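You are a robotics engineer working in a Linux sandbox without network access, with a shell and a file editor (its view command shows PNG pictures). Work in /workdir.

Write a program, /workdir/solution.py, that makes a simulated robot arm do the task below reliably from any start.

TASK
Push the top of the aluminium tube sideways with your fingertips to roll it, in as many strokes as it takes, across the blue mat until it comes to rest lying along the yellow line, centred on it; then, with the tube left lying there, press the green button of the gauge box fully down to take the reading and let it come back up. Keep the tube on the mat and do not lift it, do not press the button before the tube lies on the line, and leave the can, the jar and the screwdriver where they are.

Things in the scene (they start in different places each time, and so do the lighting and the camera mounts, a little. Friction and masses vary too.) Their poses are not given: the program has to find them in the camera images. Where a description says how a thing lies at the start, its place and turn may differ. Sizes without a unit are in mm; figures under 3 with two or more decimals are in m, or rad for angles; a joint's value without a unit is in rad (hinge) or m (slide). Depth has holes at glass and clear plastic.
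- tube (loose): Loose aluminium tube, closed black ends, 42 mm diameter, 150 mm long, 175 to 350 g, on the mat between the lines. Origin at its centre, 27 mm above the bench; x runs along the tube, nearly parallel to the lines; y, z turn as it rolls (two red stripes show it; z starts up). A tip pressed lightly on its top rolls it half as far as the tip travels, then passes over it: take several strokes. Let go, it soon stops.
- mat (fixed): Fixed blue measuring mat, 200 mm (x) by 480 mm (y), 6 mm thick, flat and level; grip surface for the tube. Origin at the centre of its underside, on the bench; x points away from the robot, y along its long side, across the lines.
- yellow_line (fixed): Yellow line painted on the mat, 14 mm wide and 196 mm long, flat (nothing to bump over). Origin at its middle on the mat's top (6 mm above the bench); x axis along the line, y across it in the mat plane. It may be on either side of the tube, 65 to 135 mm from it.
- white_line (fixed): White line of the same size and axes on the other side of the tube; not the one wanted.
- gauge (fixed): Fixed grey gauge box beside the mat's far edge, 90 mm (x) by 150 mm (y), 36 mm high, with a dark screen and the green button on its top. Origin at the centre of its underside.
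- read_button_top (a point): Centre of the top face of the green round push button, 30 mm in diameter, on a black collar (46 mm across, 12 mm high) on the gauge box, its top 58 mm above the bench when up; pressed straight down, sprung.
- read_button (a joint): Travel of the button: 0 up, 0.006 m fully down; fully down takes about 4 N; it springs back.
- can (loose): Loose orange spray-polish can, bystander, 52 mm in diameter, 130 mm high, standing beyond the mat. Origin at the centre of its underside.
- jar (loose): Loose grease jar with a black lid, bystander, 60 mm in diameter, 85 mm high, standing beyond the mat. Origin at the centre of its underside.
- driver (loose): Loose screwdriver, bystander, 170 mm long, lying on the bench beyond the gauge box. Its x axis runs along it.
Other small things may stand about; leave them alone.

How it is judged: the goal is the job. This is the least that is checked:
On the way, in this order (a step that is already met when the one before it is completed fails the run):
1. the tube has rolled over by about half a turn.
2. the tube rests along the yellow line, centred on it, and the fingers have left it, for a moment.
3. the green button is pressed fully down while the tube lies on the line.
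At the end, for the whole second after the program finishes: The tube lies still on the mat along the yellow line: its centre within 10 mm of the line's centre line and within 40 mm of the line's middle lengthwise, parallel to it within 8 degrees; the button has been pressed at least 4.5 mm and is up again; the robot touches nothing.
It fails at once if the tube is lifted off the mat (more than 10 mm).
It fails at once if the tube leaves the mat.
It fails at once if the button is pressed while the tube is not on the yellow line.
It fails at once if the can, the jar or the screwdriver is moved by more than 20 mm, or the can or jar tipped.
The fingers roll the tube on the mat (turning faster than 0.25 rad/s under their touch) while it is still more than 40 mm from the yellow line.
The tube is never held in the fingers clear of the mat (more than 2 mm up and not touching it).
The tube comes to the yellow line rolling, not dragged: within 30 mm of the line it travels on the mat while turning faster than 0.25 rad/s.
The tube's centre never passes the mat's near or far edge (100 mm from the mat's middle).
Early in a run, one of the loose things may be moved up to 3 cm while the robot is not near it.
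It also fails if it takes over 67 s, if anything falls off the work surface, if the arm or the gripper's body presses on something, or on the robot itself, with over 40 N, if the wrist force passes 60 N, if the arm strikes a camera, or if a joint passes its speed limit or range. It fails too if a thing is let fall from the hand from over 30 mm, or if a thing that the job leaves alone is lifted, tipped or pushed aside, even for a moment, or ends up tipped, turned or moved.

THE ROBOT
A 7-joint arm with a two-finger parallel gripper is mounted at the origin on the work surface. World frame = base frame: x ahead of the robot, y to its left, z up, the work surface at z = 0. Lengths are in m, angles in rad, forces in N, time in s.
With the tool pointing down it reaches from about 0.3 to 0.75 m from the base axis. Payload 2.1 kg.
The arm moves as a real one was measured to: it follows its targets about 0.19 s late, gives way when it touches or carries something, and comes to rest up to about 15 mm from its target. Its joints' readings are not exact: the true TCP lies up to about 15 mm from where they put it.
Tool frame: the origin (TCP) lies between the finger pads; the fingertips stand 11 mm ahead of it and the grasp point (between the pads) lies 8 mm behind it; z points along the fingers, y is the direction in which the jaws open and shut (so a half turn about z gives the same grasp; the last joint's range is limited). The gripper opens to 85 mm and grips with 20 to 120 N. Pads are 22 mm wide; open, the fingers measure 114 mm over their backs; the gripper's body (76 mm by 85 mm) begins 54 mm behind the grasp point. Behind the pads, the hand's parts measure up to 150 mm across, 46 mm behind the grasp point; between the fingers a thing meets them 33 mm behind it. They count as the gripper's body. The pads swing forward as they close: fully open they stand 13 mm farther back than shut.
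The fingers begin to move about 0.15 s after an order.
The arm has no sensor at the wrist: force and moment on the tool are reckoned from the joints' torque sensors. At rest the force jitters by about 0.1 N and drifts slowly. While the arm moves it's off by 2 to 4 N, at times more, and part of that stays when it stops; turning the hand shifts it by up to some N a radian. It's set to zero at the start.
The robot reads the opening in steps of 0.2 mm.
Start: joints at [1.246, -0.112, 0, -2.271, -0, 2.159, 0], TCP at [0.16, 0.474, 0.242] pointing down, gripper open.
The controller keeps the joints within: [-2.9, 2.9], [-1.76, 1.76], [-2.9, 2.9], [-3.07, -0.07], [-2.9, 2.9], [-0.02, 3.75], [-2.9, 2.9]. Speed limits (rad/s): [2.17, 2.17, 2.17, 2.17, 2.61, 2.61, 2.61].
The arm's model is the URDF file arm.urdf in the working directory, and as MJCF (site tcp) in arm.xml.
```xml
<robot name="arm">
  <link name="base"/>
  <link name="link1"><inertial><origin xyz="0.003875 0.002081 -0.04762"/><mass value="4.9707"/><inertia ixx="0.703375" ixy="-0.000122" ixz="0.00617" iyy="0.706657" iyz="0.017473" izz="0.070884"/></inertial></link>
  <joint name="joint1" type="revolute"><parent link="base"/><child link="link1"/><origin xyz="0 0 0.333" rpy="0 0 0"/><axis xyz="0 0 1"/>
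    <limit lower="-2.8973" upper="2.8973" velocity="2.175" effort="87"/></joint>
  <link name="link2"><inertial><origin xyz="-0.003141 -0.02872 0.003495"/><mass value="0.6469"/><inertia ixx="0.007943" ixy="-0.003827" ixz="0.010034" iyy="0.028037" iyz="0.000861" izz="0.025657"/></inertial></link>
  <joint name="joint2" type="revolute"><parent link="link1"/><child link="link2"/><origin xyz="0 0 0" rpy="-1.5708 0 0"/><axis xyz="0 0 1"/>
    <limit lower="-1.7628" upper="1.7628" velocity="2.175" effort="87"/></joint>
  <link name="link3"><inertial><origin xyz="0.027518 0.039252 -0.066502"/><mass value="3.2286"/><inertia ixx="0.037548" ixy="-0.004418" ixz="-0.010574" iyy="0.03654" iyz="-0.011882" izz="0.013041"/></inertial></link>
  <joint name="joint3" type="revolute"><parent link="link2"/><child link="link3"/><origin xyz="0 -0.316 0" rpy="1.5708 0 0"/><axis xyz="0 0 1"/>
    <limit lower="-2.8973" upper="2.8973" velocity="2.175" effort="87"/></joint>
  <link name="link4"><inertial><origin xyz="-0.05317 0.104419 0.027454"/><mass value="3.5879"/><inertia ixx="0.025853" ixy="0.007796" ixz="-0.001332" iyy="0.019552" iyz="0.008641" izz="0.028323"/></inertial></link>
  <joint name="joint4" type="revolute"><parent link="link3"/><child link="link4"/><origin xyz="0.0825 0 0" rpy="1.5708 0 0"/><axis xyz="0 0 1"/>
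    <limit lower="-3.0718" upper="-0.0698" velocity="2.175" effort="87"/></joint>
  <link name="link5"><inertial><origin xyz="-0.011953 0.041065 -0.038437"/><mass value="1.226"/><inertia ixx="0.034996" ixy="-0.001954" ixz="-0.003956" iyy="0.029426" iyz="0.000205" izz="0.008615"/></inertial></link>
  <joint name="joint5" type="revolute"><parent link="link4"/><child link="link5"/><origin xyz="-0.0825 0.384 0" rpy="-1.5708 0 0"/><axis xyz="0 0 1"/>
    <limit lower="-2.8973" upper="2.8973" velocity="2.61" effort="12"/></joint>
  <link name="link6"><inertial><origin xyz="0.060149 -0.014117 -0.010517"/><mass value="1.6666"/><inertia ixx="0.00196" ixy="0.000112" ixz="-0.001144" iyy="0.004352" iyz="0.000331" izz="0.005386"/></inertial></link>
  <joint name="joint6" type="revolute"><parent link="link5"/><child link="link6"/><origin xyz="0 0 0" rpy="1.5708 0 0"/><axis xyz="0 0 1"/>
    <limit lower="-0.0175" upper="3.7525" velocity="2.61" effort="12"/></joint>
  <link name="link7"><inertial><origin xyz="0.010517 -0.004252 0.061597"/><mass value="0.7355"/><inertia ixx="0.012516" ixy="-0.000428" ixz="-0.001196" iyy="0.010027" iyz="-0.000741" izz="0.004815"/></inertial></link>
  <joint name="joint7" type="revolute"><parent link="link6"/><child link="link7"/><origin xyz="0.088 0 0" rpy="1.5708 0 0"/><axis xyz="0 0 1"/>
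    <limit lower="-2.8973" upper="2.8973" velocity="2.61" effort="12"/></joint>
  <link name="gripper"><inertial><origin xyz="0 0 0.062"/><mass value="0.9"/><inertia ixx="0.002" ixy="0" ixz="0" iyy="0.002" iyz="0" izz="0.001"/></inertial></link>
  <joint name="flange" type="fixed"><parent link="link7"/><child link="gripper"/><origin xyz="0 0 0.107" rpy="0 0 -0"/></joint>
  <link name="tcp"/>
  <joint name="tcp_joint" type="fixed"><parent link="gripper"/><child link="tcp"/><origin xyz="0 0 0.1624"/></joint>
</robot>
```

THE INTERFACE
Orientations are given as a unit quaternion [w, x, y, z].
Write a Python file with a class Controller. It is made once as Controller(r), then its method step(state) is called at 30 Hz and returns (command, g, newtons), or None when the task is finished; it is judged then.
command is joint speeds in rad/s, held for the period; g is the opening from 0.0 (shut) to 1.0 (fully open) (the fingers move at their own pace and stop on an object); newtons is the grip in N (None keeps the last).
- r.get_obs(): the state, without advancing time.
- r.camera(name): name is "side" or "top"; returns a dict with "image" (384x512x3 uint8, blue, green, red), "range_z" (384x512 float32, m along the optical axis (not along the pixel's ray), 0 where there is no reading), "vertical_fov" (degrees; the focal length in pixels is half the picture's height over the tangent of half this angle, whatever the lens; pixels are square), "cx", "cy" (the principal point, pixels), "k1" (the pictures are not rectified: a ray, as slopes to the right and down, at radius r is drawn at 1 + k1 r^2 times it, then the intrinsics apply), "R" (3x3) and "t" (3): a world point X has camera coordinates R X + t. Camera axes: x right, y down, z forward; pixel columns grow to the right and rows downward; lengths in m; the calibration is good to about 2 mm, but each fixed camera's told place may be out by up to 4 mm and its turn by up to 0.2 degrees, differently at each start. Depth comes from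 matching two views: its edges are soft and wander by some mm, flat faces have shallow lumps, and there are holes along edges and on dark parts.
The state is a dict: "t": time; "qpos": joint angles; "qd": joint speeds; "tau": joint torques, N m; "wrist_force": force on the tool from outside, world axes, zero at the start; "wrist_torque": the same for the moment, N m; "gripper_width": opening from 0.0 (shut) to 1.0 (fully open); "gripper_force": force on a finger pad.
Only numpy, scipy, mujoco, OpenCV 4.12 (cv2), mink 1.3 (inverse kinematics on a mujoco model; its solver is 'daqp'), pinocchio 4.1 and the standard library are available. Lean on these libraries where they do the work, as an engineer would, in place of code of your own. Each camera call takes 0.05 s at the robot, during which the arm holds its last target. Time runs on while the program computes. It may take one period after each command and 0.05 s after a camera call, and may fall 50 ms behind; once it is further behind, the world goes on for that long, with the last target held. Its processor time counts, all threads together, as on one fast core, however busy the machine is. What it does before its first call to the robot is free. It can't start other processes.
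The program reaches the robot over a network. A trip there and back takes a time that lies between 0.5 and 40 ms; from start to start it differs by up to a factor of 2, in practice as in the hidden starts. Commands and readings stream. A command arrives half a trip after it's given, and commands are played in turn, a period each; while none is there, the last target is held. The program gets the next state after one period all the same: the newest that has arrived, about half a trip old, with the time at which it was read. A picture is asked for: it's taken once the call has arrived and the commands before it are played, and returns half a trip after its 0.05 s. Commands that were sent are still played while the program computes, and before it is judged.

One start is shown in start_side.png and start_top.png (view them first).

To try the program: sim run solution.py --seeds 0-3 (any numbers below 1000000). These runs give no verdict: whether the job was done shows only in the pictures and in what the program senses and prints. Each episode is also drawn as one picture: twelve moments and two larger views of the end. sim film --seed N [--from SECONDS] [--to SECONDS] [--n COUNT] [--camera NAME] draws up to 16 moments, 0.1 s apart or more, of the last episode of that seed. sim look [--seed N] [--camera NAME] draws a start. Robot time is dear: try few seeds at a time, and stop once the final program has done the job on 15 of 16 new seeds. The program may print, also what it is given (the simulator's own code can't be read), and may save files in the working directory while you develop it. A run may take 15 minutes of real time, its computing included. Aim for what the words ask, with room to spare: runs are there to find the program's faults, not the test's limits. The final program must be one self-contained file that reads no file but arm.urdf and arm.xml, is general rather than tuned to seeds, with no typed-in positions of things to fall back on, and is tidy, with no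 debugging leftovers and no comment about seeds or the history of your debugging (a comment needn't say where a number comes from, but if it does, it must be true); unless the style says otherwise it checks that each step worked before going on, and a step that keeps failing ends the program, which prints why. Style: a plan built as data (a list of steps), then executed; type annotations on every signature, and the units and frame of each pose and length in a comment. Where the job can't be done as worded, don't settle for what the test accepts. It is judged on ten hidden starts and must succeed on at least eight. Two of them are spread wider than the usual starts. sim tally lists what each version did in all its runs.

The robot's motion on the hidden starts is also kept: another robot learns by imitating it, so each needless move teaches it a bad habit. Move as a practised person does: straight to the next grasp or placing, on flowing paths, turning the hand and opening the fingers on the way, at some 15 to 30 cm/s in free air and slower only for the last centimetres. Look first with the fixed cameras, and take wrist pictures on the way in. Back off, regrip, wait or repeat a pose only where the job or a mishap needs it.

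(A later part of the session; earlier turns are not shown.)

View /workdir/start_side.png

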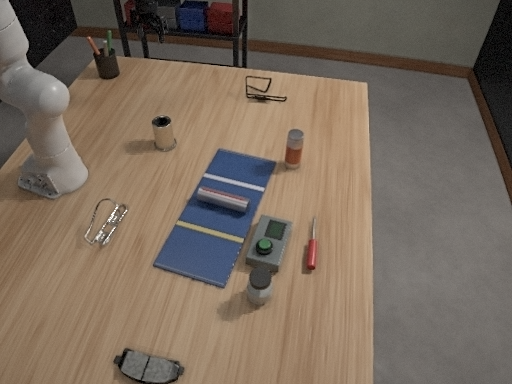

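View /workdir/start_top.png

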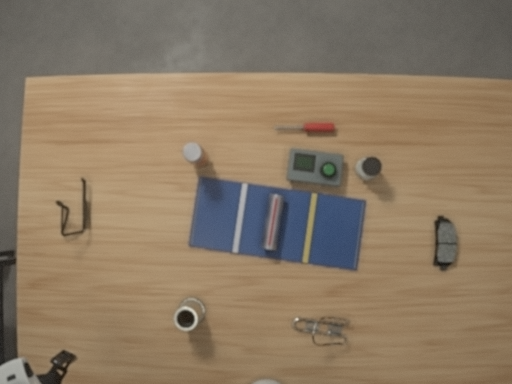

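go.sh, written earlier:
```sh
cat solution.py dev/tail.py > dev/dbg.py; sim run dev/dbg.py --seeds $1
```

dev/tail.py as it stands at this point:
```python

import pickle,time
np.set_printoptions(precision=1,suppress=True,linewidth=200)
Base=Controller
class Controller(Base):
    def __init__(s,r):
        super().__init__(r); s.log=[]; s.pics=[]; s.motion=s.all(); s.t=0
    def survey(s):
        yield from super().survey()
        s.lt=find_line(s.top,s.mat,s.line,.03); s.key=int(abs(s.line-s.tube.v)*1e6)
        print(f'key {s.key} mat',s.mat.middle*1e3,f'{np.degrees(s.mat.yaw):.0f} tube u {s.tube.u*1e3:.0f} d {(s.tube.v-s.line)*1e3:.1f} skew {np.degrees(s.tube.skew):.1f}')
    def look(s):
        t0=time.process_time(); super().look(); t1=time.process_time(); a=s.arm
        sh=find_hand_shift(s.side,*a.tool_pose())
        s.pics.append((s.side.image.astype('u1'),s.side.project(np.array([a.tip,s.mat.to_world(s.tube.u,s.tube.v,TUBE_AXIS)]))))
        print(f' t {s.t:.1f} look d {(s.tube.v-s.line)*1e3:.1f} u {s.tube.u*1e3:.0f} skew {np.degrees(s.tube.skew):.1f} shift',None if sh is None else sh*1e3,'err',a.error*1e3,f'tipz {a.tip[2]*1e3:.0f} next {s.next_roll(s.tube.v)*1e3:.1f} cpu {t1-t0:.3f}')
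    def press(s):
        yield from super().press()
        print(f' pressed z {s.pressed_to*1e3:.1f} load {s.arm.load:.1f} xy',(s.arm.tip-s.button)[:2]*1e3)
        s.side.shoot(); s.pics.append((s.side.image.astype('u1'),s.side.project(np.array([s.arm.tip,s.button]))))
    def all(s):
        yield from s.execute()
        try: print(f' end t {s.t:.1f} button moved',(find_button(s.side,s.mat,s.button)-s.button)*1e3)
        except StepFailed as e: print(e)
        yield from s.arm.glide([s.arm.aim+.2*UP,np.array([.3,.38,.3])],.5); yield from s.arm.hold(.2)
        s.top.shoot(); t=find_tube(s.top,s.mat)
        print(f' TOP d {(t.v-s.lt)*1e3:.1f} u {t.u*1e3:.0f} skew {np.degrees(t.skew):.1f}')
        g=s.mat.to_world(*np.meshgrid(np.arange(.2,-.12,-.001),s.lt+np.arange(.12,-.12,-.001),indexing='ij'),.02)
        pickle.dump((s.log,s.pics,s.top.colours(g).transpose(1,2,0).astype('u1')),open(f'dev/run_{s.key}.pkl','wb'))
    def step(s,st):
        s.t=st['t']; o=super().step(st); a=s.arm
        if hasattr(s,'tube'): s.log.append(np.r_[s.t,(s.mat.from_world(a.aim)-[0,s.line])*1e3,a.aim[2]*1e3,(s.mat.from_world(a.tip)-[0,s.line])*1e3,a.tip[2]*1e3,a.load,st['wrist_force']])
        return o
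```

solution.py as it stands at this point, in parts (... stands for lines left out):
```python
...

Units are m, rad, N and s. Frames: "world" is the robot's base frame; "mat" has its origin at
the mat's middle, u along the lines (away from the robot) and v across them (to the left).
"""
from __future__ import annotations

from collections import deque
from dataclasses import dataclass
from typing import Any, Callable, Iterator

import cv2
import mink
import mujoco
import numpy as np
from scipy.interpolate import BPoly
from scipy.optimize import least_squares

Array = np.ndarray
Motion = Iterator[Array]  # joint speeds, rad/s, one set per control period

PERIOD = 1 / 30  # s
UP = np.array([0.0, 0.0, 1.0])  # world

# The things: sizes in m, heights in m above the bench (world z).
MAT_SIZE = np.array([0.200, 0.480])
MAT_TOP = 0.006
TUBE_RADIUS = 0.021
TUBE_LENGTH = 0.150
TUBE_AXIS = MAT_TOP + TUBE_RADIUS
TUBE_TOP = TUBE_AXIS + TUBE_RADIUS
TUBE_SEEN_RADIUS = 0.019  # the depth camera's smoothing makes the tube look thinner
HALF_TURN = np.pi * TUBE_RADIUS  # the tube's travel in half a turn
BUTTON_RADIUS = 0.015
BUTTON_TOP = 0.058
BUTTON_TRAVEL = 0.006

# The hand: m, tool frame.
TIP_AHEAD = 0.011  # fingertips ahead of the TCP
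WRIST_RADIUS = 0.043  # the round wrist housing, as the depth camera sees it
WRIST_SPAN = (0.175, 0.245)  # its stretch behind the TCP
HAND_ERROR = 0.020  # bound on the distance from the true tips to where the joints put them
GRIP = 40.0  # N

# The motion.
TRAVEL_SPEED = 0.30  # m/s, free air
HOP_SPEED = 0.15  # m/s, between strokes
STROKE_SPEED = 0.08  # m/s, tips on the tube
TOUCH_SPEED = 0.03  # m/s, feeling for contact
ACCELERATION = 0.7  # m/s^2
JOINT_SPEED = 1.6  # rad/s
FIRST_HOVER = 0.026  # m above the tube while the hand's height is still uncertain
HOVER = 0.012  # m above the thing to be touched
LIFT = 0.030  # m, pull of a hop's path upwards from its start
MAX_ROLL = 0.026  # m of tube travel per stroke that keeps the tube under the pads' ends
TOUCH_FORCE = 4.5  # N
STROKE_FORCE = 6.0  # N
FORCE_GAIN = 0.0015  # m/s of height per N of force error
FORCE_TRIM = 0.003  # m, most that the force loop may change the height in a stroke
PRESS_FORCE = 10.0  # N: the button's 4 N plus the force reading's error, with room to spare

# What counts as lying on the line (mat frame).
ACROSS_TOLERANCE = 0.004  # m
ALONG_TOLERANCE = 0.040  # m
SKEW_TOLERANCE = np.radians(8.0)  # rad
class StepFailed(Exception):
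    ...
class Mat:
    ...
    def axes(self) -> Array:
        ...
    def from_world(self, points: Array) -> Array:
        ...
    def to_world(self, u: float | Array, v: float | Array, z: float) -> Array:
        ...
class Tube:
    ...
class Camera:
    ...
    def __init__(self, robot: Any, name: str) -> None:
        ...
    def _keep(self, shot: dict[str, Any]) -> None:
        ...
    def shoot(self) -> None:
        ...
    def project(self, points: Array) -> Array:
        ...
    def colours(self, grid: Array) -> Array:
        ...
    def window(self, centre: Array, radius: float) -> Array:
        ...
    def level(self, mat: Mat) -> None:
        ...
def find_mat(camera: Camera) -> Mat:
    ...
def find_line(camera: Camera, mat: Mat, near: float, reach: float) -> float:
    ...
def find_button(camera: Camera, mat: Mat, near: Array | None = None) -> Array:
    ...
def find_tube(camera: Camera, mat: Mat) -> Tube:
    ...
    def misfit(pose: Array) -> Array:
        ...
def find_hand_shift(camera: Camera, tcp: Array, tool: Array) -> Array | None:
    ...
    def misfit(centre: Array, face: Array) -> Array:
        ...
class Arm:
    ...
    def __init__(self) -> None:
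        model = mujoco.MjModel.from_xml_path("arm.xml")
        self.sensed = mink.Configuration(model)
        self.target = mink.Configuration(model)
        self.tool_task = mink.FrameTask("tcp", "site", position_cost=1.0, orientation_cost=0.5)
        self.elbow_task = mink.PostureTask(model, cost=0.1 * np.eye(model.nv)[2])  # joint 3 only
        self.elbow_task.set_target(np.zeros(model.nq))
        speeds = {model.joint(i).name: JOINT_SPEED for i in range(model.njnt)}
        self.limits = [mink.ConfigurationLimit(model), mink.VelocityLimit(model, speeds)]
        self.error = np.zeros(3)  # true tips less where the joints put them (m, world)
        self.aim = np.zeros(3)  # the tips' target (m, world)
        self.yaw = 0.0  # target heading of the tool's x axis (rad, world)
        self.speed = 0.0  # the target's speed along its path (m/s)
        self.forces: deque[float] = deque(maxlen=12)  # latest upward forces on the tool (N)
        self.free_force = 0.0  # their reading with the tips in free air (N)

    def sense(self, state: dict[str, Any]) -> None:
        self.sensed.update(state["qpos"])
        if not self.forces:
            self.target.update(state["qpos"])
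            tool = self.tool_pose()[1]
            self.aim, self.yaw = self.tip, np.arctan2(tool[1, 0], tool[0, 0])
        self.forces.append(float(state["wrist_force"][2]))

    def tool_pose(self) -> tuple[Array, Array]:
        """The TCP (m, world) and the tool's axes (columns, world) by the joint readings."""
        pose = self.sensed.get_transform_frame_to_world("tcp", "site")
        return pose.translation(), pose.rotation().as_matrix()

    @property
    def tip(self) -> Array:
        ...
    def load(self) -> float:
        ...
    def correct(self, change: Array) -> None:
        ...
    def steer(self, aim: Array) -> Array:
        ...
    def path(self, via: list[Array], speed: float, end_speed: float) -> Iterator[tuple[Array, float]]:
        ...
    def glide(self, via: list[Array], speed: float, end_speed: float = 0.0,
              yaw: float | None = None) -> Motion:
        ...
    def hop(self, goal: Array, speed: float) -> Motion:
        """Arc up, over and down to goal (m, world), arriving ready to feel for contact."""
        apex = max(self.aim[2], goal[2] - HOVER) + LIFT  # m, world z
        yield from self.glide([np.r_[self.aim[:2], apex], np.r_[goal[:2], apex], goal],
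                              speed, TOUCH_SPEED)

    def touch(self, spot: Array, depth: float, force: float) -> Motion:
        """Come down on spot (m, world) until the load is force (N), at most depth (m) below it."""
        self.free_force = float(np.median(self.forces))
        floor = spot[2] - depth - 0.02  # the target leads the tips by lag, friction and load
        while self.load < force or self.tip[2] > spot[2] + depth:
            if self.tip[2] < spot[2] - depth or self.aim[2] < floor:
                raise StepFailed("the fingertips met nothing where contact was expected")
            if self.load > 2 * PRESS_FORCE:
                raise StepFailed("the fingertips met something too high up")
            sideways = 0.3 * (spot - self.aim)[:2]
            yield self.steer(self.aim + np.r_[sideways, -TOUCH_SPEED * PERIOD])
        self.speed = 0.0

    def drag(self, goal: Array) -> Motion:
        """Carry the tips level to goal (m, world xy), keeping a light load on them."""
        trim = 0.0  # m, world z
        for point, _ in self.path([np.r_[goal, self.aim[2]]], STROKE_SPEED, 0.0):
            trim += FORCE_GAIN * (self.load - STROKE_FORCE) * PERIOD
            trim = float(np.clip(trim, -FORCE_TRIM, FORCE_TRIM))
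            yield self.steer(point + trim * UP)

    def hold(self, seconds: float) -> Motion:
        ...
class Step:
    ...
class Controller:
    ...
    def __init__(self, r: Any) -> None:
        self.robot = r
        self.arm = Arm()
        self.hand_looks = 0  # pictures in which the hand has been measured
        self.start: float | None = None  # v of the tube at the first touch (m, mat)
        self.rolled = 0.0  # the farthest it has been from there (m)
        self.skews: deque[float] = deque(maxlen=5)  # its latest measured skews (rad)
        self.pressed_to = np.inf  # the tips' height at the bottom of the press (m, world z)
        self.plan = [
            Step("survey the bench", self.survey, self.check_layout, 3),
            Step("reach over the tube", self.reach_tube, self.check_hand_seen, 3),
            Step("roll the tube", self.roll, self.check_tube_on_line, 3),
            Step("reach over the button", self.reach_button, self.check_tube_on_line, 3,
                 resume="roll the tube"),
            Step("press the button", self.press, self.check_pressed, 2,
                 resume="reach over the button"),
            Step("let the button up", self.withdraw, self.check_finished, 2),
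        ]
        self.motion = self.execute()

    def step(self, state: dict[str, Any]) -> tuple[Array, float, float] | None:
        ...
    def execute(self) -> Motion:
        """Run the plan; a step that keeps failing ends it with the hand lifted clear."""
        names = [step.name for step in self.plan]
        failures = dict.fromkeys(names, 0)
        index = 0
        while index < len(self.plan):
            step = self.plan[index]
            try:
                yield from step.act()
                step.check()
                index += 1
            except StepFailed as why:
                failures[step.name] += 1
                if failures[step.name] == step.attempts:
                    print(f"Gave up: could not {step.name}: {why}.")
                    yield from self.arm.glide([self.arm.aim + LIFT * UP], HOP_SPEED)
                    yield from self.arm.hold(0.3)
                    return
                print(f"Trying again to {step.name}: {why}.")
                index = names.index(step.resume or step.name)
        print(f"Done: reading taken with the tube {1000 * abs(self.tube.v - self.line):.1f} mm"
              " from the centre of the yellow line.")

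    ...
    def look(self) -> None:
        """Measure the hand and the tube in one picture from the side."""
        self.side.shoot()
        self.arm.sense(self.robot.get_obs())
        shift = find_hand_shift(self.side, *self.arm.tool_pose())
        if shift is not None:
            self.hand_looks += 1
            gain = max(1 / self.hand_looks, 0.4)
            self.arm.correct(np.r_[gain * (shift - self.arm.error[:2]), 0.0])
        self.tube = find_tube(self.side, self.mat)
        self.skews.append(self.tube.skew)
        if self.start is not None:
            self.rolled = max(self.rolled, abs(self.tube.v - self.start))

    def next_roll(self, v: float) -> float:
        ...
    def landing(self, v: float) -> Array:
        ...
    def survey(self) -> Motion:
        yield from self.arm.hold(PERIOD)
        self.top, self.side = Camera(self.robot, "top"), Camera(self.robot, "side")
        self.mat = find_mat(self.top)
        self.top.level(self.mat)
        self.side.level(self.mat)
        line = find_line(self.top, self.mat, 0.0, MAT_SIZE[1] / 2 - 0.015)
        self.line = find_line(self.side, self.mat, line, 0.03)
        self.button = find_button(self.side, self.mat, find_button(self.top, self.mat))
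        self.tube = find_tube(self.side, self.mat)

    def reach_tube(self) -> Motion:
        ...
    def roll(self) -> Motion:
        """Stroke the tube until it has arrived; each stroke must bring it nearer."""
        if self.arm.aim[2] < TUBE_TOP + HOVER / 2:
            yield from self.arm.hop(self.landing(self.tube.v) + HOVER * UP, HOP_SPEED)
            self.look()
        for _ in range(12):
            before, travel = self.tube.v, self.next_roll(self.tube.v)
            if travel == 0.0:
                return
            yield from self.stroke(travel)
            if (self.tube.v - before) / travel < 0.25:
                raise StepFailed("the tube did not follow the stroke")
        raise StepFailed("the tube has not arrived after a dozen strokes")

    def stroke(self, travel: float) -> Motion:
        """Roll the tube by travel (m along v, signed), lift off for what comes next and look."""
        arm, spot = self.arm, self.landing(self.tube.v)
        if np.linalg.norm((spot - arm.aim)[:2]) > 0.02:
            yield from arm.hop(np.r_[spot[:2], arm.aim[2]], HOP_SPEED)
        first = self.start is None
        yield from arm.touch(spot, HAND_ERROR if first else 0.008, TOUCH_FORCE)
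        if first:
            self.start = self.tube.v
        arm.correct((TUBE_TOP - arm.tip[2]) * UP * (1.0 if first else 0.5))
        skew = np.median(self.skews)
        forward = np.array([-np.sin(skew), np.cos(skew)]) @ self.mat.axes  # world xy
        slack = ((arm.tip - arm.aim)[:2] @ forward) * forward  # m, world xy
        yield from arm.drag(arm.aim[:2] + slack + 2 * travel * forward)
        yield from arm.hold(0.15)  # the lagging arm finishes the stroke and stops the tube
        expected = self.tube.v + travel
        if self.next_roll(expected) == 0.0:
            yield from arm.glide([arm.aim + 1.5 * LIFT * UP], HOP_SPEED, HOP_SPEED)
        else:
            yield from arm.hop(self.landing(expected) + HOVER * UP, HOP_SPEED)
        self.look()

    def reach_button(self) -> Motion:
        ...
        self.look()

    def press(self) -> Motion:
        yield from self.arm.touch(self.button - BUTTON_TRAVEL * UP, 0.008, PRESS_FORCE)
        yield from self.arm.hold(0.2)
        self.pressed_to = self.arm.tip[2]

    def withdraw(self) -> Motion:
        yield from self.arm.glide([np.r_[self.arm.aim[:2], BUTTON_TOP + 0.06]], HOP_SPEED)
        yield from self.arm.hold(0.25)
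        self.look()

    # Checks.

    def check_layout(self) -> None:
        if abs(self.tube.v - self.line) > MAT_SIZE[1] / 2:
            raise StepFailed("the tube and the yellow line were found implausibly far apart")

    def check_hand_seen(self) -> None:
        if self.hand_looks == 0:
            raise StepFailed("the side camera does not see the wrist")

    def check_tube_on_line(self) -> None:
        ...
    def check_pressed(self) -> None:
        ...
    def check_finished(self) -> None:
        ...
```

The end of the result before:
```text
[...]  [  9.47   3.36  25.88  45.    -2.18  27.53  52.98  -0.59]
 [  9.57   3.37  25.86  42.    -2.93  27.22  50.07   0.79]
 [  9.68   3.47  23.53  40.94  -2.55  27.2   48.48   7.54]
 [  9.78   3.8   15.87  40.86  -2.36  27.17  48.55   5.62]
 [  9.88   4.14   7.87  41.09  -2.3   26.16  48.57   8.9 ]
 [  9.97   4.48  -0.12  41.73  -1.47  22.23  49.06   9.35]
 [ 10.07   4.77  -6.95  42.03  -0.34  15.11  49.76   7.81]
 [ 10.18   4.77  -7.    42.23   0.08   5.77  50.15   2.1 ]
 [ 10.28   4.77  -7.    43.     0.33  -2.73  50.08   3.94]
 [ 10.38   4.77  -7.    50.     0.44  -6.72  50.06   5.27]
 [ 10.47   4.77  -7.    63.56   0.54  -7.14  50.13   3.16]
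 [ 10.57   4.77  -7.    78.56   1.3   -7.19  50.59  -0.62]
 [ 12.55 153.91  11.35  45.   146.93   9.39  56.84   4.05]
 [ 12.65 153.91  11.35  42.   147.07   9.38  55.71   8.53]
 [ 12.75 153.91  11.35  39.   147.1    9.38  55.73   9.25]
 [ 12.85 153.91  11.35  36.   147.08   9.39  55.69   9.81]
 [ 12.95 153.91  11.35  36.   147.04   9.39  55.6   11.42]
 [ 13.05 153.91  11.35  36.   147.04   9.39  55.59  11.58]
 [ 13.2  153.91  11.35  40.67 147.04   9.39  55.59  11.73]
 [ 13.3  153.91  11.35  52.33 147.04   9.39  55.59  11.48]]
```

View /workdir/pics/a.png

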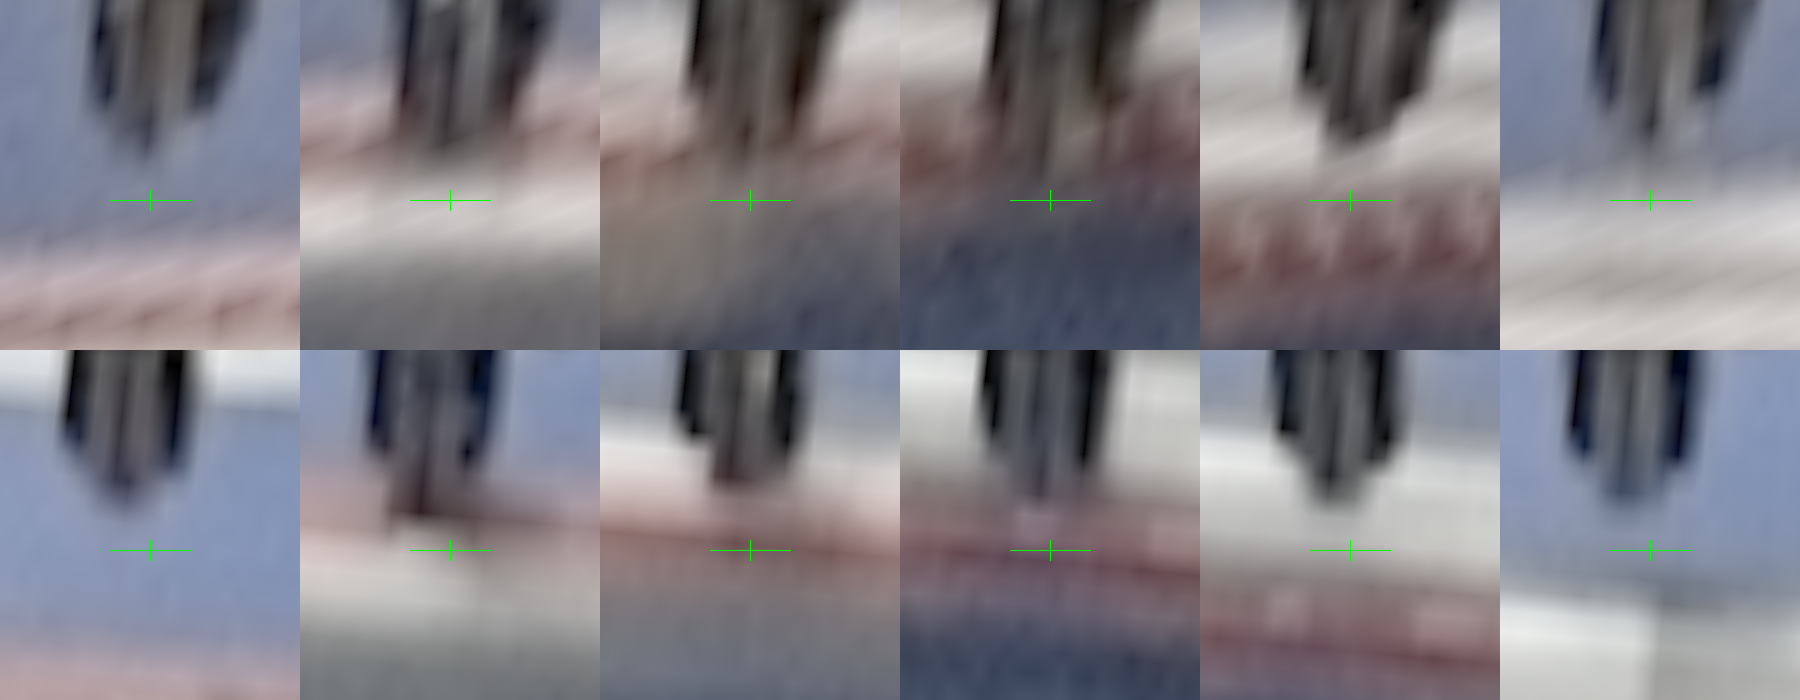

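```bash
cd /workdir; python3 - <<'E'
s=open('solution.py').read()
def rep(a,b):
    global s
    assert s.count(a)==1,(a,s.count(a)); s=s.replace(a,b)
def between(a,b,new):
    global s
    i=s.index(a); j=s.index(b,i); s=s[:i]+new+s[j:]
rep("WRIST_RADIUS = 0.043  # the round wrist housing, as the depth camera sees it","WRIST_RADIUS = 0.0455  # effective radius of the round wrist housing in the depth picture")
rep("PERIOD = 1 / 30  # s\n","PERIOD = 1 / 30  # s\nPICTURE_AGE = 0.05  # s by which a picture is older than the state read after it\n")
rep("LIFT = 0.030  # m, pull of a hop's path upwards from its start\nMAX_ROLL = 0.026","ARCH = 0.015  # m, least height of a hop's control points above its goal\nCLEAR = 0.06  # m by which the tips end above the button\nMAX_ROLL = 0.025")
rep("TOUCH_FORCE = 4.5  # N\n","""MAX_VEER = 0.003  # m per stroke by which the tube is eased towards the line's middle
COURSE_GAINS = (1.2, 5.0)  # proportional (m/m) and integral (1/s), against joint friction
TOUCH_FORCE = 4.5  # N
""")
rep("from dataclasses import dataclass\n","from dataclasses import dataclass\n")
between("    def sense(self","    def tool_pose",'''    def sense(self, state: dict[str, Any], age: float = 0.0) -> None:
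        """Take in a state, and pose the model as the arm was age (s) before it."""
        self.sensed.update(state["qpos"] - age * state["qd"])
        if not self.forces:
            self.target.update(state["qpos"])
            tool = self.tool_pose()[1]
            self.aim, self.yaw = self.tip, np.arctan2(tool[1, 0], tool[0, 0])
        self.forces.append(float(state["wrist_force"][2]))

''')
rep("apex = max(self.aim[2], goal[2] - HOVER) + LIFT  # m, world z","apex = max(self.aim[2] + 0.1 * self.speed, goal[2] + ARCH)  # m, world z")
rep("sideways = 0.3 * (spot - self.aim)[:2]","sideways = 0.3 * (spot - self.aim + 0.8 * (spot - self.tip))[:2]  # m, world xy")
between("    def drag(self","    def hold",'''    def drag(self, shift: Array) -> Motion:
        """Carry the tips by shift (m, world xy) and stop, lightly loaded and on a straight course."""
        start = self.tip
        ahead = np.r_[shift, 0.0] / np.linalg.norm(shift)
        left = np.cross(UP, ahead)
        goal = self.aim + ((start - self.aim) @ ahead + np.linalg.norm(shift)) * ahead
        points = [point for point, _ in self.path([goal], STROKE_SPEED, 0.0)]
        points += [goal] * round(SETTLE / PERIOD)
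        trim = drift = 0.0  # m: summed height and course corrections
        self.crest = start[2]
        for point in points:
            self.crest = max(self.crest, self.tip[2])
            trim += FORCE_GAIN * (self.load - STROKE_FORCE) * PERIOD
            trim = np.clip(trim, -FORCE_TRIM, FORCE_TRIM)
            stray = (start - self.tip) @ left  # m
            drift += COURSE_GAINS[1] * stray * PERIOD
            course = np.clip(COURSE_GAINS[0] * stray + drift, -COURSE_TRIM, COURSE_TRIM)
            yield self.steer(point + trim * UP + course * left)

''')
rep("TOUCH_FORCE = 4.5  # N\n","COURSE_TRIM = 0.015  # m, most that the course loop may add\nSETTLE = 0.15  # s for the lagging arm to finish a stroke and stop the tube\nTOUCH_FORCE = 4.5  # N\n")
rep("        self.free_force = 0.0  # their reading with the tips in free air (N)\n","        self.free_force = 0.0  # their reading with the tips in free air (N)\n        self.crest = 0.0  # the tips' greatest height in the last drag (m, world z)\n")
rep("""yield from self.arm.glide([self.arm.aim + LIFT * UP], HOP_SPEED)
                    yield from self.arm.hold(0.3)
""","yield from self.lift_clear()\n")
rep("self.arm.sense(self.robot.get_obs())","self.arm.sense(self.robot.get_obs(), PICTURE_AGE)")
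rep("        self.skews.append(self.tube.skew)\n","        self.disturbed = False\n        self.skews.append(self.tube.skew)\n")
rep("        self.rolled = 0.0 ","        self.disturbed = False  # whether it may have been touched since it was last seen\n        self.rolled = 0.0 ")
rep("""        self.button = find_button(self.side, self.mat, find_button(self.top, self.mat))
""","""        self.button = find_button(self.top, self.mat)
        try:
            self.button = find_button(self.side, self.mat, self.button)
        except StepFailed:  # hidden from the side: allow for how the cameras disagree on the line
            self.button[:2] += (self.line - line) * self.mat.axes[1]
""")
rep("""        if self.arm.aim[2] < TUBE_TOP + HOVER / 2:
            yield from self.arm.hop(self.landing(self.tube.v) + HOVER * UP, HOP_SPEED)
""","""        if self.disturbed:
            yield from self.arm.hop(self.landing(self.tube.v) + FIRST_HOVER * UP, HOP_SPEED)
""")
between("        arm, spot = self.arm","        expected =",'''        arm, spot = self.arm, self.landing(self.tube.v)
        first = self.start is None
        hover = spot + (FIRST_HOVER if first else HOVER) * UP
        if np.linalg.norm(hover - arm.aim) > 0.018:
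            yield from arm.hop(hover, HOP_SPEED)
        self.disturbed = True
        yield from arm.touch(spot, HAND_ERROR if first else 0.010, TOUCH_FORCE)
        if first:
            self.start = self.tube.v
        veer = np.clip(-0.2 * self.tube.u, -MAX_VEER, MAX_VEER)  # m along u
        shift = np.array([veer - travel * np.median(self.skews), 2 * travel])  # m, mat
        yield from arm.drag(shift @ self.mat.axes)
        arm.correct((TUBE_TOP - arm.crest) * UP)
''')
rep("yield from arm.glide([arm.aim + 1.5 * LIFT * UP], HOP_SPEED, HOP_SPEED)","yield from arm.glide([np.r_[arm.aim[:2], TUBE_TOP + 3 * HOVER]], HOP_SPEED, HOP_SPEED)")
between("    def withdraw","    # Checks",'''    def withdraw(self) -> Motion:
        yield from self.lift_clear()
        self.look()

    def lift_clear(self) -> Motion:
        height = max(self.arm.aim[2], BUTTON_TOP + CLEAR)  # m, world z
        yield from self.arm.glide([np.r_[self.arm.aim[:2], height]], HOP_SPEED)
        yield from self.arm.hold(0.25)

''')
open('solution.py','w').write(s)
t=open('dev/tail.py').read()
t=t.replace("    def press(s):","""    def stroke(s,travel):
        n=len(s.log); u0=s.tube.u; a=s.arm; drag=a.drag
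        def d(shift):
            p=a.tip; L=[]
            for v in drag(shift): L.append(a.load); yield v
            got=(a.tip-p)[:2]@s.mat.axes.T
            print(f'    land {(s.mat.from_world(p)[1]-s.tube.v)*1e3:.1f} climb {(a.crest-p[2])*1e3:.1f} crest {a.crest*1e3:.1f} want',shift@s.mat.axes.T*1e3,'got',got*1e3,f'load {min(L):.1f}..{max(L):.1f}')
        a.drag=d
        try: yield from super().stroke(travel)
        finally: del a.drag
    def press(s):""")
open('dev/tail.py','w').write(t)
E
sh dev/go.sh 0-0;  sh dev/go.sh 4-6
```

```text
seed 0: ran (17.54 s)
  peaks (forces smoothed over 0.04 s; joint_speed as a share of its limit): {'wrist_N': 11.08, 'joint_speed': 0.49}
  printed:
    key 89917 mat [463.8 -33.3] -11 tube u -16 d 89.9 skew 2.7
     t 2.7 look d 89.7 u -16 skew 2.9 shift [-6.8  0.2] err [-6.8  0.2  0. ] tipz 93 next -22.4 cpu 0.044
        land 10.8 climb 1.2 crest 52.8 want [  4.2 -44.9] got [  4.7 -41.5] load 5.3..11.3
     t 5.0 look d 65.9 u -12 skew 0.9 shift [-3.1  2.7] err [-4.9  1.5 -4.8] tipz 57 next -22.0 cpu 0.047
        land 10.4 climb 0.4 crest 48.0 want [  3.1 -43.9] got [  3.4 -40.4] load 5.6..13.6
     t 6.9 look d 43.5 u -8 skew 1.4 shift [-2.3  2.8] err [-3.9  2.  -4.8] tipz 57 next -21.7 cpu 0.052
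        land 10.8 climb 0.7 crest 48.1 want [  2.1 -43.5] got [  2.6 -38.9] load 3.4..10.5
     t 8.8 look d 21.3 u -4 skew 0.3 shift [-1.6  2.7] err [-3.   2.3 -4.9] tipz 56 next -21.3 cpu 0.042
        land 10.8 climb 0.7 crest 48.1 want [  1.3 -42.5] got [  1.9 -38.5] load 2.4..12.6
     t 10.7 look d 0.1 u -3 skew 1.6 shift [-1.9  2. ] err [-2.5  2.2 -5. ] tipz 52 next 0.0 cpu 0.044
     t 11.5 look d 0.7 u -4 skew 1.1 shift [-3.6  3.4] err [-3.   2.7 -5. ] tipz 95 next 0.0 cpu 0.040
     pressed z 53.6 load 9.8 xy [-1.7 -1.3]
     t 13.9 look d 0.4 u -3 skew 1.6 shift [-0.5  5.6] err [-2.   3.8 -5. ] tipz 115 next 0.0 cpu 0.059
    Done: reading taken with the tube 0.4 mm from the centre of the yellow line.
     end t 13.9 button moved [ 0.2 -0.   0. ]
     TOP d 0.8 u -0 skew 2.2
seed 0 drawn, picture: /workdir/pics/film_13_0.png
1 run
seed 4: ran (19.78 s)
  peaks (forces smoothed over 0.04 s; joint_speed as a share of its limit): {'wrist_N': 9.88, 'joint_speed': 0.5}
  printed:
    key 112897 mat [509.4 -66. ] -10 tube u 7 d 112.9 skew 3.6
     t 2.8 look d 113.1 u 8 skew 4.7 shift [-5.1  2.9] err [-5.1  2.9  0. ] tipz 98 next -22.6 cpu 0.051
        land 11.1 climb 0.4 crest 53.6 want [  0.2 -45.2] got [  3.2 -43.1] load 4.6..10.6
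     t 5.0 look d 90.4 u 10 skew 3.3 shift [-5.9  3.6] err [-5.5  3.3 -5.6] tipz 57 next -22.6 cpu 0.055
        land 11.0 climb 1.0 crest 48.1 want [ -0.5 -45.2] got [  3.1 -41.7] load 2.1..10.8
     t 7.0 look d 67.4 u 12 skew 2.4 shift [-4.7  3.2] err [-5.2  3.3 -5.7] tipz 57 next -22.5 cpu 0.054
        land 11.4 climb 1.2 crest 48.0 want [ -1.  -44.9] got [  3. -42.] load 2.1..8.6
     t 9.0 look d 43.2 u 13 skew 2.6 shift [-4.6  4. ] err [-4.9  3.5 -5.7] tipz 56 next -21.6 cpu 0.055
        land 10.9 climb 0.9 crest 48.0 want [ -1.5 -43.2] got [  1.8 -38.8] load 2.7..8.1
     t 11.0 look d 20.8 u 14 skew 2.8 shift [-5.3  3.2] err [-5.1  3.4 -5.8] tipz 57 next -20.8 cpu 0.051
        land 11.1 climb 0.9 crest 48.0 want [ -1.9 -41.5] got [  1.2 -36.8] load 2.1..8.9
     t 12.8 look d -0.9 u 16 skew 1.3 shift [-4.3  3.8] err [-4.8  3.6 -5.8] tipz 50 next 0.0 cpu 0.047
     t 13.6 look d 0.3 u 17 skew 1.8 shift [-3.8  4.9] err [-4.4  4.1 -5.8] tipz 95 next 0.0 cpu 0.053
     pressed z 53.7 load 8.1 xy [-1.1 -0.6]
     t 16.1 look d -0.2 u 17 skew 2.3 shift [-3.5  5.2] err [-4.   4.5 -5.8] tipz 116 next 0.0 cpu 0.048
    Done: reading taken with the tube 0.2 mm from the centre of the yellow line.
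     end t 16.1 button moved [ 0.  -0.4  0. ]
     TOP d -0.3 u 15 skew 2.9
seed 5: ran (17.17 s)
  peaks (forces smoothed over 0.04 s; joint_speed as a share of its limit): {'wrist_N': 10.25, 'joint_speed': 0.41}
  printed:
    key 84526 mat [470.1 116.9] -5 tube u 13 d -84.5 skew 0.6
     t 2.4 look d -85.1 u 12 skew -0.0 shift [-4.7 -1. ] err [-4.7 -1.   0. ] tipz 93 next 21.3 cpu 0.051
        land -11.3 climb 1.0 crest 53.4 want [-2.3 42.5] got [-1.4 36.2] load 1.3..7.9
     t 4.7 look d -63.6 u 13 skew 1.0 shift [-2.9 -1.8] err [-3.8 -1.4 -5.4] tipz 56 next 21.2 cpu 0.047
        land -13.1 climb 1.3 crest 48.1 want [-2.7 42.4] got [ 0.2 36.6] load 2.5..10.4
     t 6.6 look d -43.4 u 11 skew -0.6 shift [-4.1 -1.4] err [-3.9 -1.4 -5.5] tipz 56 next 21.7 cpu 0.040
        land -13.6 climb 1.4 crest 48.1 want [-2.2 43.4] got [ 0.3 36.9] load 1.7..10.0
     t 8.5 look d -22.4 u 10 skew 1.0 shift [-1.8  0.3] err [-3.1 -0.7 -5.6] tipz 55 next 22.4 cpu 0.048
        land -13.7 climb 1.4 crest 48.1 want [-2.3 44.8] got [ 0.1 36.9] load 2.0..12.3
     t 10.4 look d -1.9 u 10 skew 1.5 shift [-5.3 -0.6] err [-4.  -0.7 -5.7] tipz 50 next 0.0 cpu 0.047
     t 11.3 look d -2.9 u 9 skew 2.7 shift [-4.9 -0.4] err [-4.3 -0.6 -5.7] tipz 90 next 0.0 cpu 0.051
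     pressed z 53.2 load 10.7 xy [-2.7 -0.3]
     t 13.9 look d -2.2 u 11 skew 1.4 shift [-4.6 -0.6] err [-4.4 -0.6 -5.7] tipz 116 next 0.0 cpu 0.045
    Done: reading taken with the tube 2.2 mm from the centre of the yellow line.
     end t 13.9 button moved [ 0.2 -0.3 -0. ]
     TOP d 0.2 u 9 skew 1.7
seed 6: ran (18.82 s)
  peaks (forces smoothed over 0.04 s; joint_speed as a share of its limit): {'wrist_N': 8.89, 'joint_speed': 0.42}
  printed:
    key 94402 mat [510.2  89.3] -3 tube u 14 d -94.4 skew -2.8
     t 2.5 look d -94.3 u 14 skew -2.7 shift [-3.1  0.4] err [-3.1  0.4  0. ] tipz 95 next 23.6 cpu 0.055
        land -12.2 climb 0.6 crest 53.8 want [-1.7 47.2] got [-1.8 41.4] load 1.0..10.6
     t 4.8 look d -72.1 u 16 skew -2.6 shift [-2.8  0.5] err [-2.9  0.5 -5.8] tipz 56 next 24.0 cpu 0.047
        land -13.8 climb 0.9 crest 48.1 want [-1.9 48.1] got [-0.2 41.7] load 2.3..9.9
     t 6.8 look d -50.6 u 13 skew -4.7 shift [-2.8  1. ] err [-2.9  0.7 -5.9] tipz 56 next 16.9 cpu 0.054
        land -10.2 climb 0.6 crest 48.0 want [-1.9 33.7] got [ 1.1 26.7] load 1.9..10.7
     t 8.6 look d -34.9 u 10 skew -4.8 shift [-3.5  1. ] err [-3.1  0.8 -5.9] tipz 55 next 17.4 cpu 0.052
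        land -11.3 climb 0.9 crest 48.0 want [-0.9 34.9] got [ 1.1 28. ] load 2.3..8.2
     t 10.4 look d -18.5 u 12 skew -0.7 shift [-1.8  3. ] err [-2.6  1.7 -5.9] tipz 54 next 18.5 cpu 0.047
        land -11.9 climb 1.3 crest 48.1 want [-1.4 37. ] got [ 1.1 28.7] load 0.7..9.3
     t 12.2 look d -0.4 u 14 skew 0.9 shift [-4.3  1.6] err [-3.3  1.7 -5.9] tipz 52 next 0.0 cpu 0.045
     t 13.1 look d -0.7 u 15 skew -0.0 shift [-4.8  5. ] err [-3.9  3.  -5.9] tipz 92 next 0.0 cpu 0.045
     pressed z 53.5 load 9.2 xy [-1.5 -0.8]
     t 15.5 look d -0.6 u 13 skew -0.2 shift [-2.5  5.8] err [-3.4  4.1 -5.9] tipz 116 next 0.0 cpu 0.046
    Done: reading taken with the tube 0.6 mm from the centre of the yellow line.
     end t 15.5 button moved [-0.3  0.1 -0. ]
     TOP d -1.1 u 8 skew -2.8
seed 4 drawn, picture: /workdir/pics/film_16_4.png
seed 5 drawn, picture: /workdir/pics/film_16_5.png
seed 6 drawn, picture: /workdir/pics/film_16_6.png
3 run
```

View /workdir/pics/film_16_6.png

```bash
cd /workdir; python3 -c "
import pickle,numpy as np
np.set_printoptions(precision=1,suppress=True,linewidth=200,threshold=100000)
L=np.array(pickle.load(open('dev/run_94402.pkl','rb'))[0]);print(L[(L[:,0]<7)][::3,:8]);print(L[(L[:,0]>11.5)&(L[:,0]<15.6)][::3,:8])"
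```

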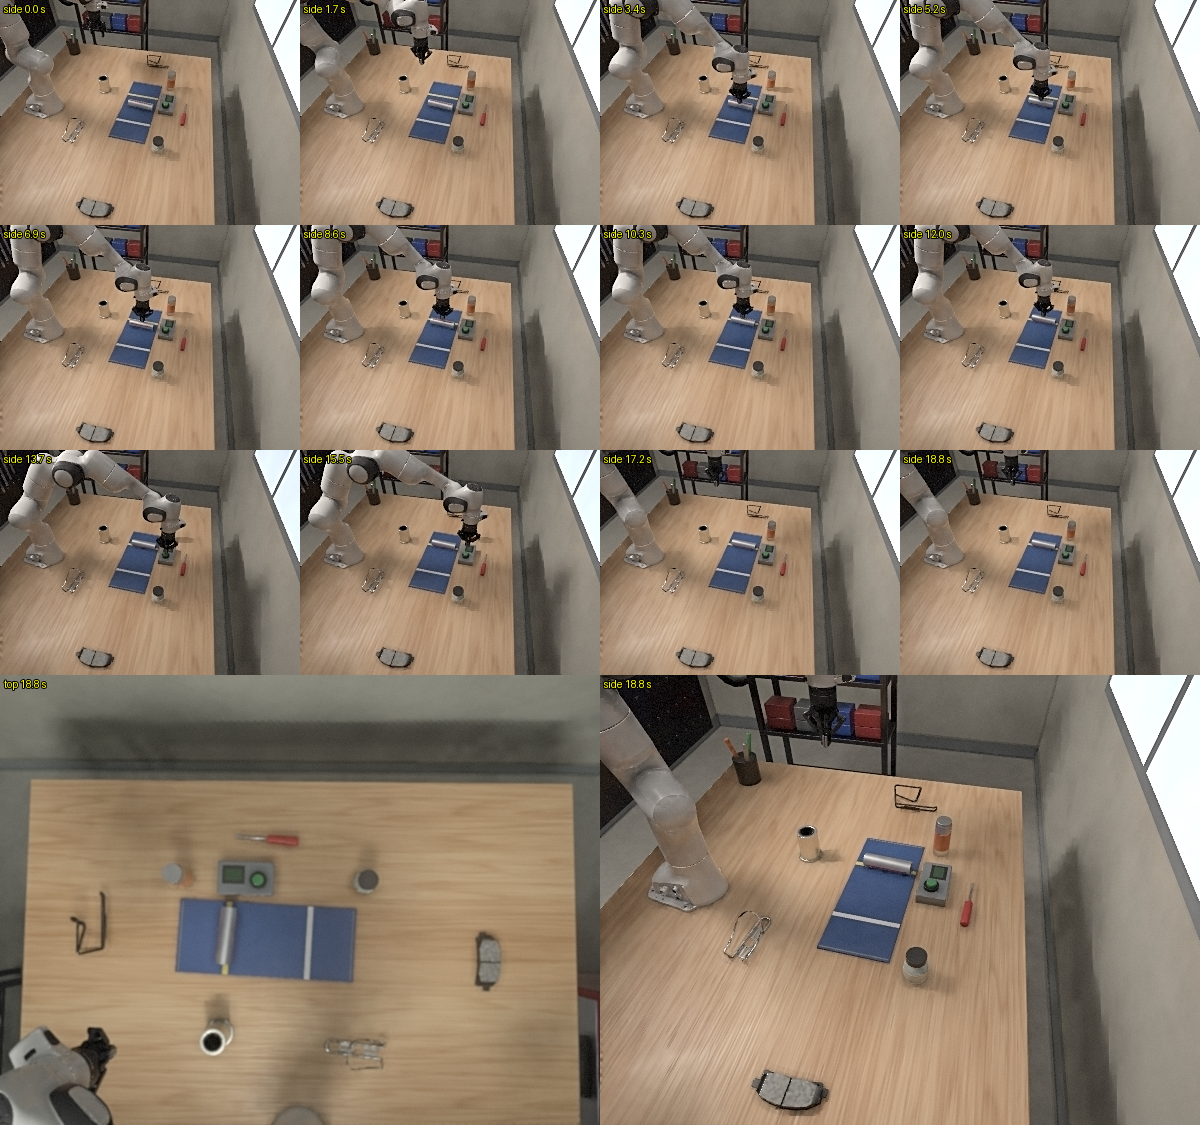

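```text
[[   0.  -367.5  260.6  230.9 -368.1  261.2  230.9   -0. ]
 [   0.2 -362.5  255.8  230.9 -368.1  261.2  230.9    0.2]
 [   0.3 -352.4  246.1  230.9 -367.6  260.9  230.8   -0.1]
 [   0.4 -337.2  231.5  230.9 -364.2  258.7  229.6   -0.7]
 [   0.5 -317.1  212.2  230.9 -355.3  252.5  227.5    0.7]
 [   0.6 -295.5  191.4  230.8 -340.1  240.9  225.7    1.4]
 [   0.7 -273.9  170.6  230.7 -319.1  223.9  225.1    1.5]
 [   0.8 -252.2  149.9  230.4 -295.1  203.2  225.5    0.1]
 [   0.9 -230.6  129.1  230.  -271.3  180.8  226.3   -1.4]
 [   1.  -209.   108.3  229.4 -249.   158.1  226.9   -0.6]
 [   1.1 -187.3   87.5  228.5 -228.   135.8  227.2    2.1]
 [   1.2 -165.7   66.8  227.2 -207.6  113.8  227.1    0.1]
 [   1.3 -144.1   46.   225.4 -187.4   91.9  226.6    2.3]
 [   1.4 -122.6   25.3  222.9 -167.1   70.   226.3    0.5]
 [   1.5 -101.1    4.7  219.3 -147.5   47.7  226.1   -0.7]
 [   1.6  -79.7  -15.8  214.4 -128.7   25.1  224.2    1.4]
 [   1.7  -58.7  -36.   207.5 -110.3    3.1  220.8    0.6]
 [   1.8  -38.3  -55.6  197.4  -91.2  -17.9  216.5   -0.9]
 [   1.9  -19.5  -73.7  182.9  -71.6  -37.9  210.7    0.5]
 [   2.    -3.7  -88.9  162.4  -52.   -57.3  202.2    1.4]
 [   2.1    7.   -99.2  136.5  -33.4  -75.4  189.6    1.3]
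 [   2.2   12.3 -104.2  110.   -17.3  -91.   171.4    1. ]
 [   2.3   14.  -105.9   89.9   -5.4 -102.5  147.3    0. ]
 [   2.4   14.3 -106.2   77.3    1.2 -109.   120.1    0.8]
 [   2.5   15.4 -104.8   73.     0.6 -110.9   94.5   -1.7]
 [   2.7   21.3 -103.6   70.     1.5 -109.9   72.6    0.5]
 [   2.8   22.  -103.8   67.     5.  -108.5   68.5   -2. ]
 [   2.9   19.4 -104.7   64.    10.8 -107.    68.5   -0.5]
 [   3.    16.4 -105.4   61.    13.9 -106.4   68.     0.8]
 [   3.1   15.  -105.7   58.    13.9 -106.4   65.9   -0.9]
 [   3.2   14.7 -105.8   55.    13.7 -106.4   63.3    0.3]
 [   3.3   14.7 -105.8   52.    13.5 -106.5   60.3   -0.2]
 [   3.4   14.7 -105.8   49.    13.4 -106.5   57.3   -0.3]
 [   3.5   14.8 -105.8   46.    13.3 -106.6   54.2    1. ]
 [   3.6   14.2 -101.1   46.3   13.6 -106.5   53.4    5.7]
 [   3.7   13.8  -93.1   46.2   13.6 -106.2   53.4    5.3]
 [   3.8   13.2  -85.2   46.1   13.7 -104.1   53.6    4.1]
 [   3.9   12.2  -77.2   45.4   13.8  -99.1   53.7    2.2]
 [   4.    10.8  -69.2   44.8   14.   -92.    53.7    2.5]
 [   4.1   10.2  -61.3   44.4   13.5  -83.8   53.8    2.5]
 [   4.2   10.7  -59.4   43.9   12.5  -75.1   53.8    2.6]
 [   4.3   11.3  -59.4   43.5   11.7  -67.2   53.7    3.2]
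 [   4.4   11.3  -59.5   42.3   11.5  -62.4   47.5    1.8]
 [   4.5   11.6  -61.2   53.9   11.8  -61.1   47.4    1.6]
 [   4.6   12.4  -68.4   66.8   12.   -61.    47.6    1. ]
 [   4.7   14.   -80.8   66.2   12.   -61.6   49.    -3.4]
 [   4.8   14.2  -82.5   60.    13.3  -65.4   53.7   -0.7]
 [   4.9   14.5  -89.    57.    17.7  -76.6   57.9    0.7]
 [   5.    13.7  -87.4   54.    18.6  -82.5   57.4   -0.2]
 [   5.1   13.5  -84.5   51.    17.9  -86.5   56.3   -0.5]
 [   5.2   14.3  -82.6   48.    16.1  -87.4   54.7    0.7]
 [   5.3   15.4  -82.    45.    14.7  -87.    52.7    2. ]
 [   5.4   16.5  -82.2   42.    13.2  -86.4   50.1    2.1]
 [   5.5   17.2  -81.6   40.    12.1  -85.9   47.2    6.6]
 [   5.6   16.4  -75.1   40.3   12.5  -85.8   47.2    6.6]
 [   5.7   15.9  -67.1   40.5   12.5  -85.3   47.2    6.9]
 [   5.8   15.1  -59.1   40.2   12.5  -81.9   47.6    3.4]
 [   5.9   13.6  -51.2   39.7   12.9  -75.3   47.9    2.4]
 [   6.    11.6  -43.2   39.2   13.3  -66.6   48.     3.3]
 [   6.1    9.6  -37.9   39.    13.5  -57.5   48.     4.2]
 [   6.2    8.8  -37.9   38.8   12.8  -48.9   48.1    5.5]
 [   6.3    8.9  -37.9   40.9   11.5  -42.6   47.9    3.4]
 [   6.4    9.1  -38.8   50.2   10.7  -40.    47.8    3.3]
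 [   6.5   10.6  -43.8   63.8   10.8  -39.8   47.9    1.2]
 [   6.6   14.3  -56.    68.5   10.9  -39.9   48.6   -2.2]
 [   6.7   15.5  -60.1   60.4   11.7  -42.2   52.2    0.1]
 [   6.9   13.6  -63.2   58.    16.4  -52.4   57.7    1.8]
 [   7.    11.   -61.5   55.    18.1  -58.3   57.6    0.5]]
[[ 11.5  10.7   3.   38.6   9.3 -21.5  47.8   2.8]
 [ 11.6   9.3   6.7  37.9   9.6 -13.2  48.    2.7]
 [ 11.7   7.6   6.6  37.6   9.9  -4.3  48.1   2.8]
 [ 11.8   7.6   6.6  42.3  10.2   2.1  48.    2.3]
 [ 11.9   7.6   6.6  53.9  10.1   4.3  48.1   2. ]
 [ 12.    7.6   6.6  68.9  10.3   4.4  48.3  -0. ]
 [ 12.1   7.6   6.6  83.9  10.1   4.3  49.4  -3.7]
 [ 12.3  15.9   1.6  89.6  10.2   4.6  61.1  -2.3]
 [ 12.4  37.  -10.   93.   11.7   5.1  72.3  -0.4]
 [ 12.5  63.  -24.2  94.3  16.7   3.6  82.1  -0.7]
 [ 12.6  89.3 -38.7  94.1  29.6  -4.2  90.7  -2.2]
 [ 12.7 115.6 -53.   92.2  49.9 -18.7  97.9  -1.3]
 [ 12.8 138.  -65.3  88.8  74.4 -36.5 101.6   0.5]
 [ 12.9 153.4 -73.8  83.9  99.7 -53.8 101.2  -0.2]
 [ 13.  160.5 -77.7  77.3 122.5 -68.4  97.1  -0.6]
 [ 13.1 167.8 -76.7  74.  146.5 -80.6  84.8  -0. ]
 [ 13.2 167.7 -75.1  71.  153.6 -82.3  76.6   0.5]
 [ 13.3 164.6 -75.   68.  159.2 -80.7  71.9  -0.6]
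 [ 13.4 161.5 -75.9  65.  162.2 -79.   68.8  -0.4]
 [ 13.5 160.3 -76.8  62.  161.6 -78.3  66.1   0.6]
 [ 13.6 160.3 -77.1  59.  160.9 -78.3  64.2   1.7]
 [ 13.7 160.7 -77.2  56.  160.2 -78.4  62.4  -0.1]
 [ 13.8 161.2 -77.1  53.  159.3 -78.6  60.1   0.9]
 [ 13.9 161.7 -77.   50.  159.  -78.7  58.3   1.1]
 [ 14.  161.9 -77.   47.  159.  -78.7  57.3   2. ]
 [ 14.1 161.9 -77.   44.  159.  -78.7  56.1   3.1]
 [ 14.2 161.9 -77.   41.  159.1 -78.7  54.4   3.6]
 [ 14.3 161.9 -77.   40.  159.2 -78.6  53.5   8.4]
 [ 14.4 161.9 -77.   40.  159.2 -78.6  53.5   8.9]
 [ 14.6 161.9 -77.   42.3 159.2 -78.6  53.5   9.5]
 [ 14.7 161.9 -77.   51.7 159.2 -78.6  53.5   9.9]
 [ 14.8 161.9 -77.   66.3 159.4 -78.6  53.6   7.8]
 [ 14.9 161.9 -77.   81.3 159.5 -78.6  54.5   5. ]
 [ 15.  161.9 -77.   96.3 160.  -78.5  59.3  -1.4]
 [ 15.1 161.9 -77.  110.6 162.8 -77.9  69.6  -2.2]
 [ 15.2 161.9 -77.  118.  165.  -77.5  83.5  -0.4]
 [ 15.3 161.9 -77.  118.  166.1 -77.2  98.6  -1. ]
 [ 15.4 161.9 -77.  118.  166.3 -77.2 110.1  -0.8]
 [ 15.5 162.4 -75.9 118.8 166.4 -76.1 115.7  -0.2]]
```

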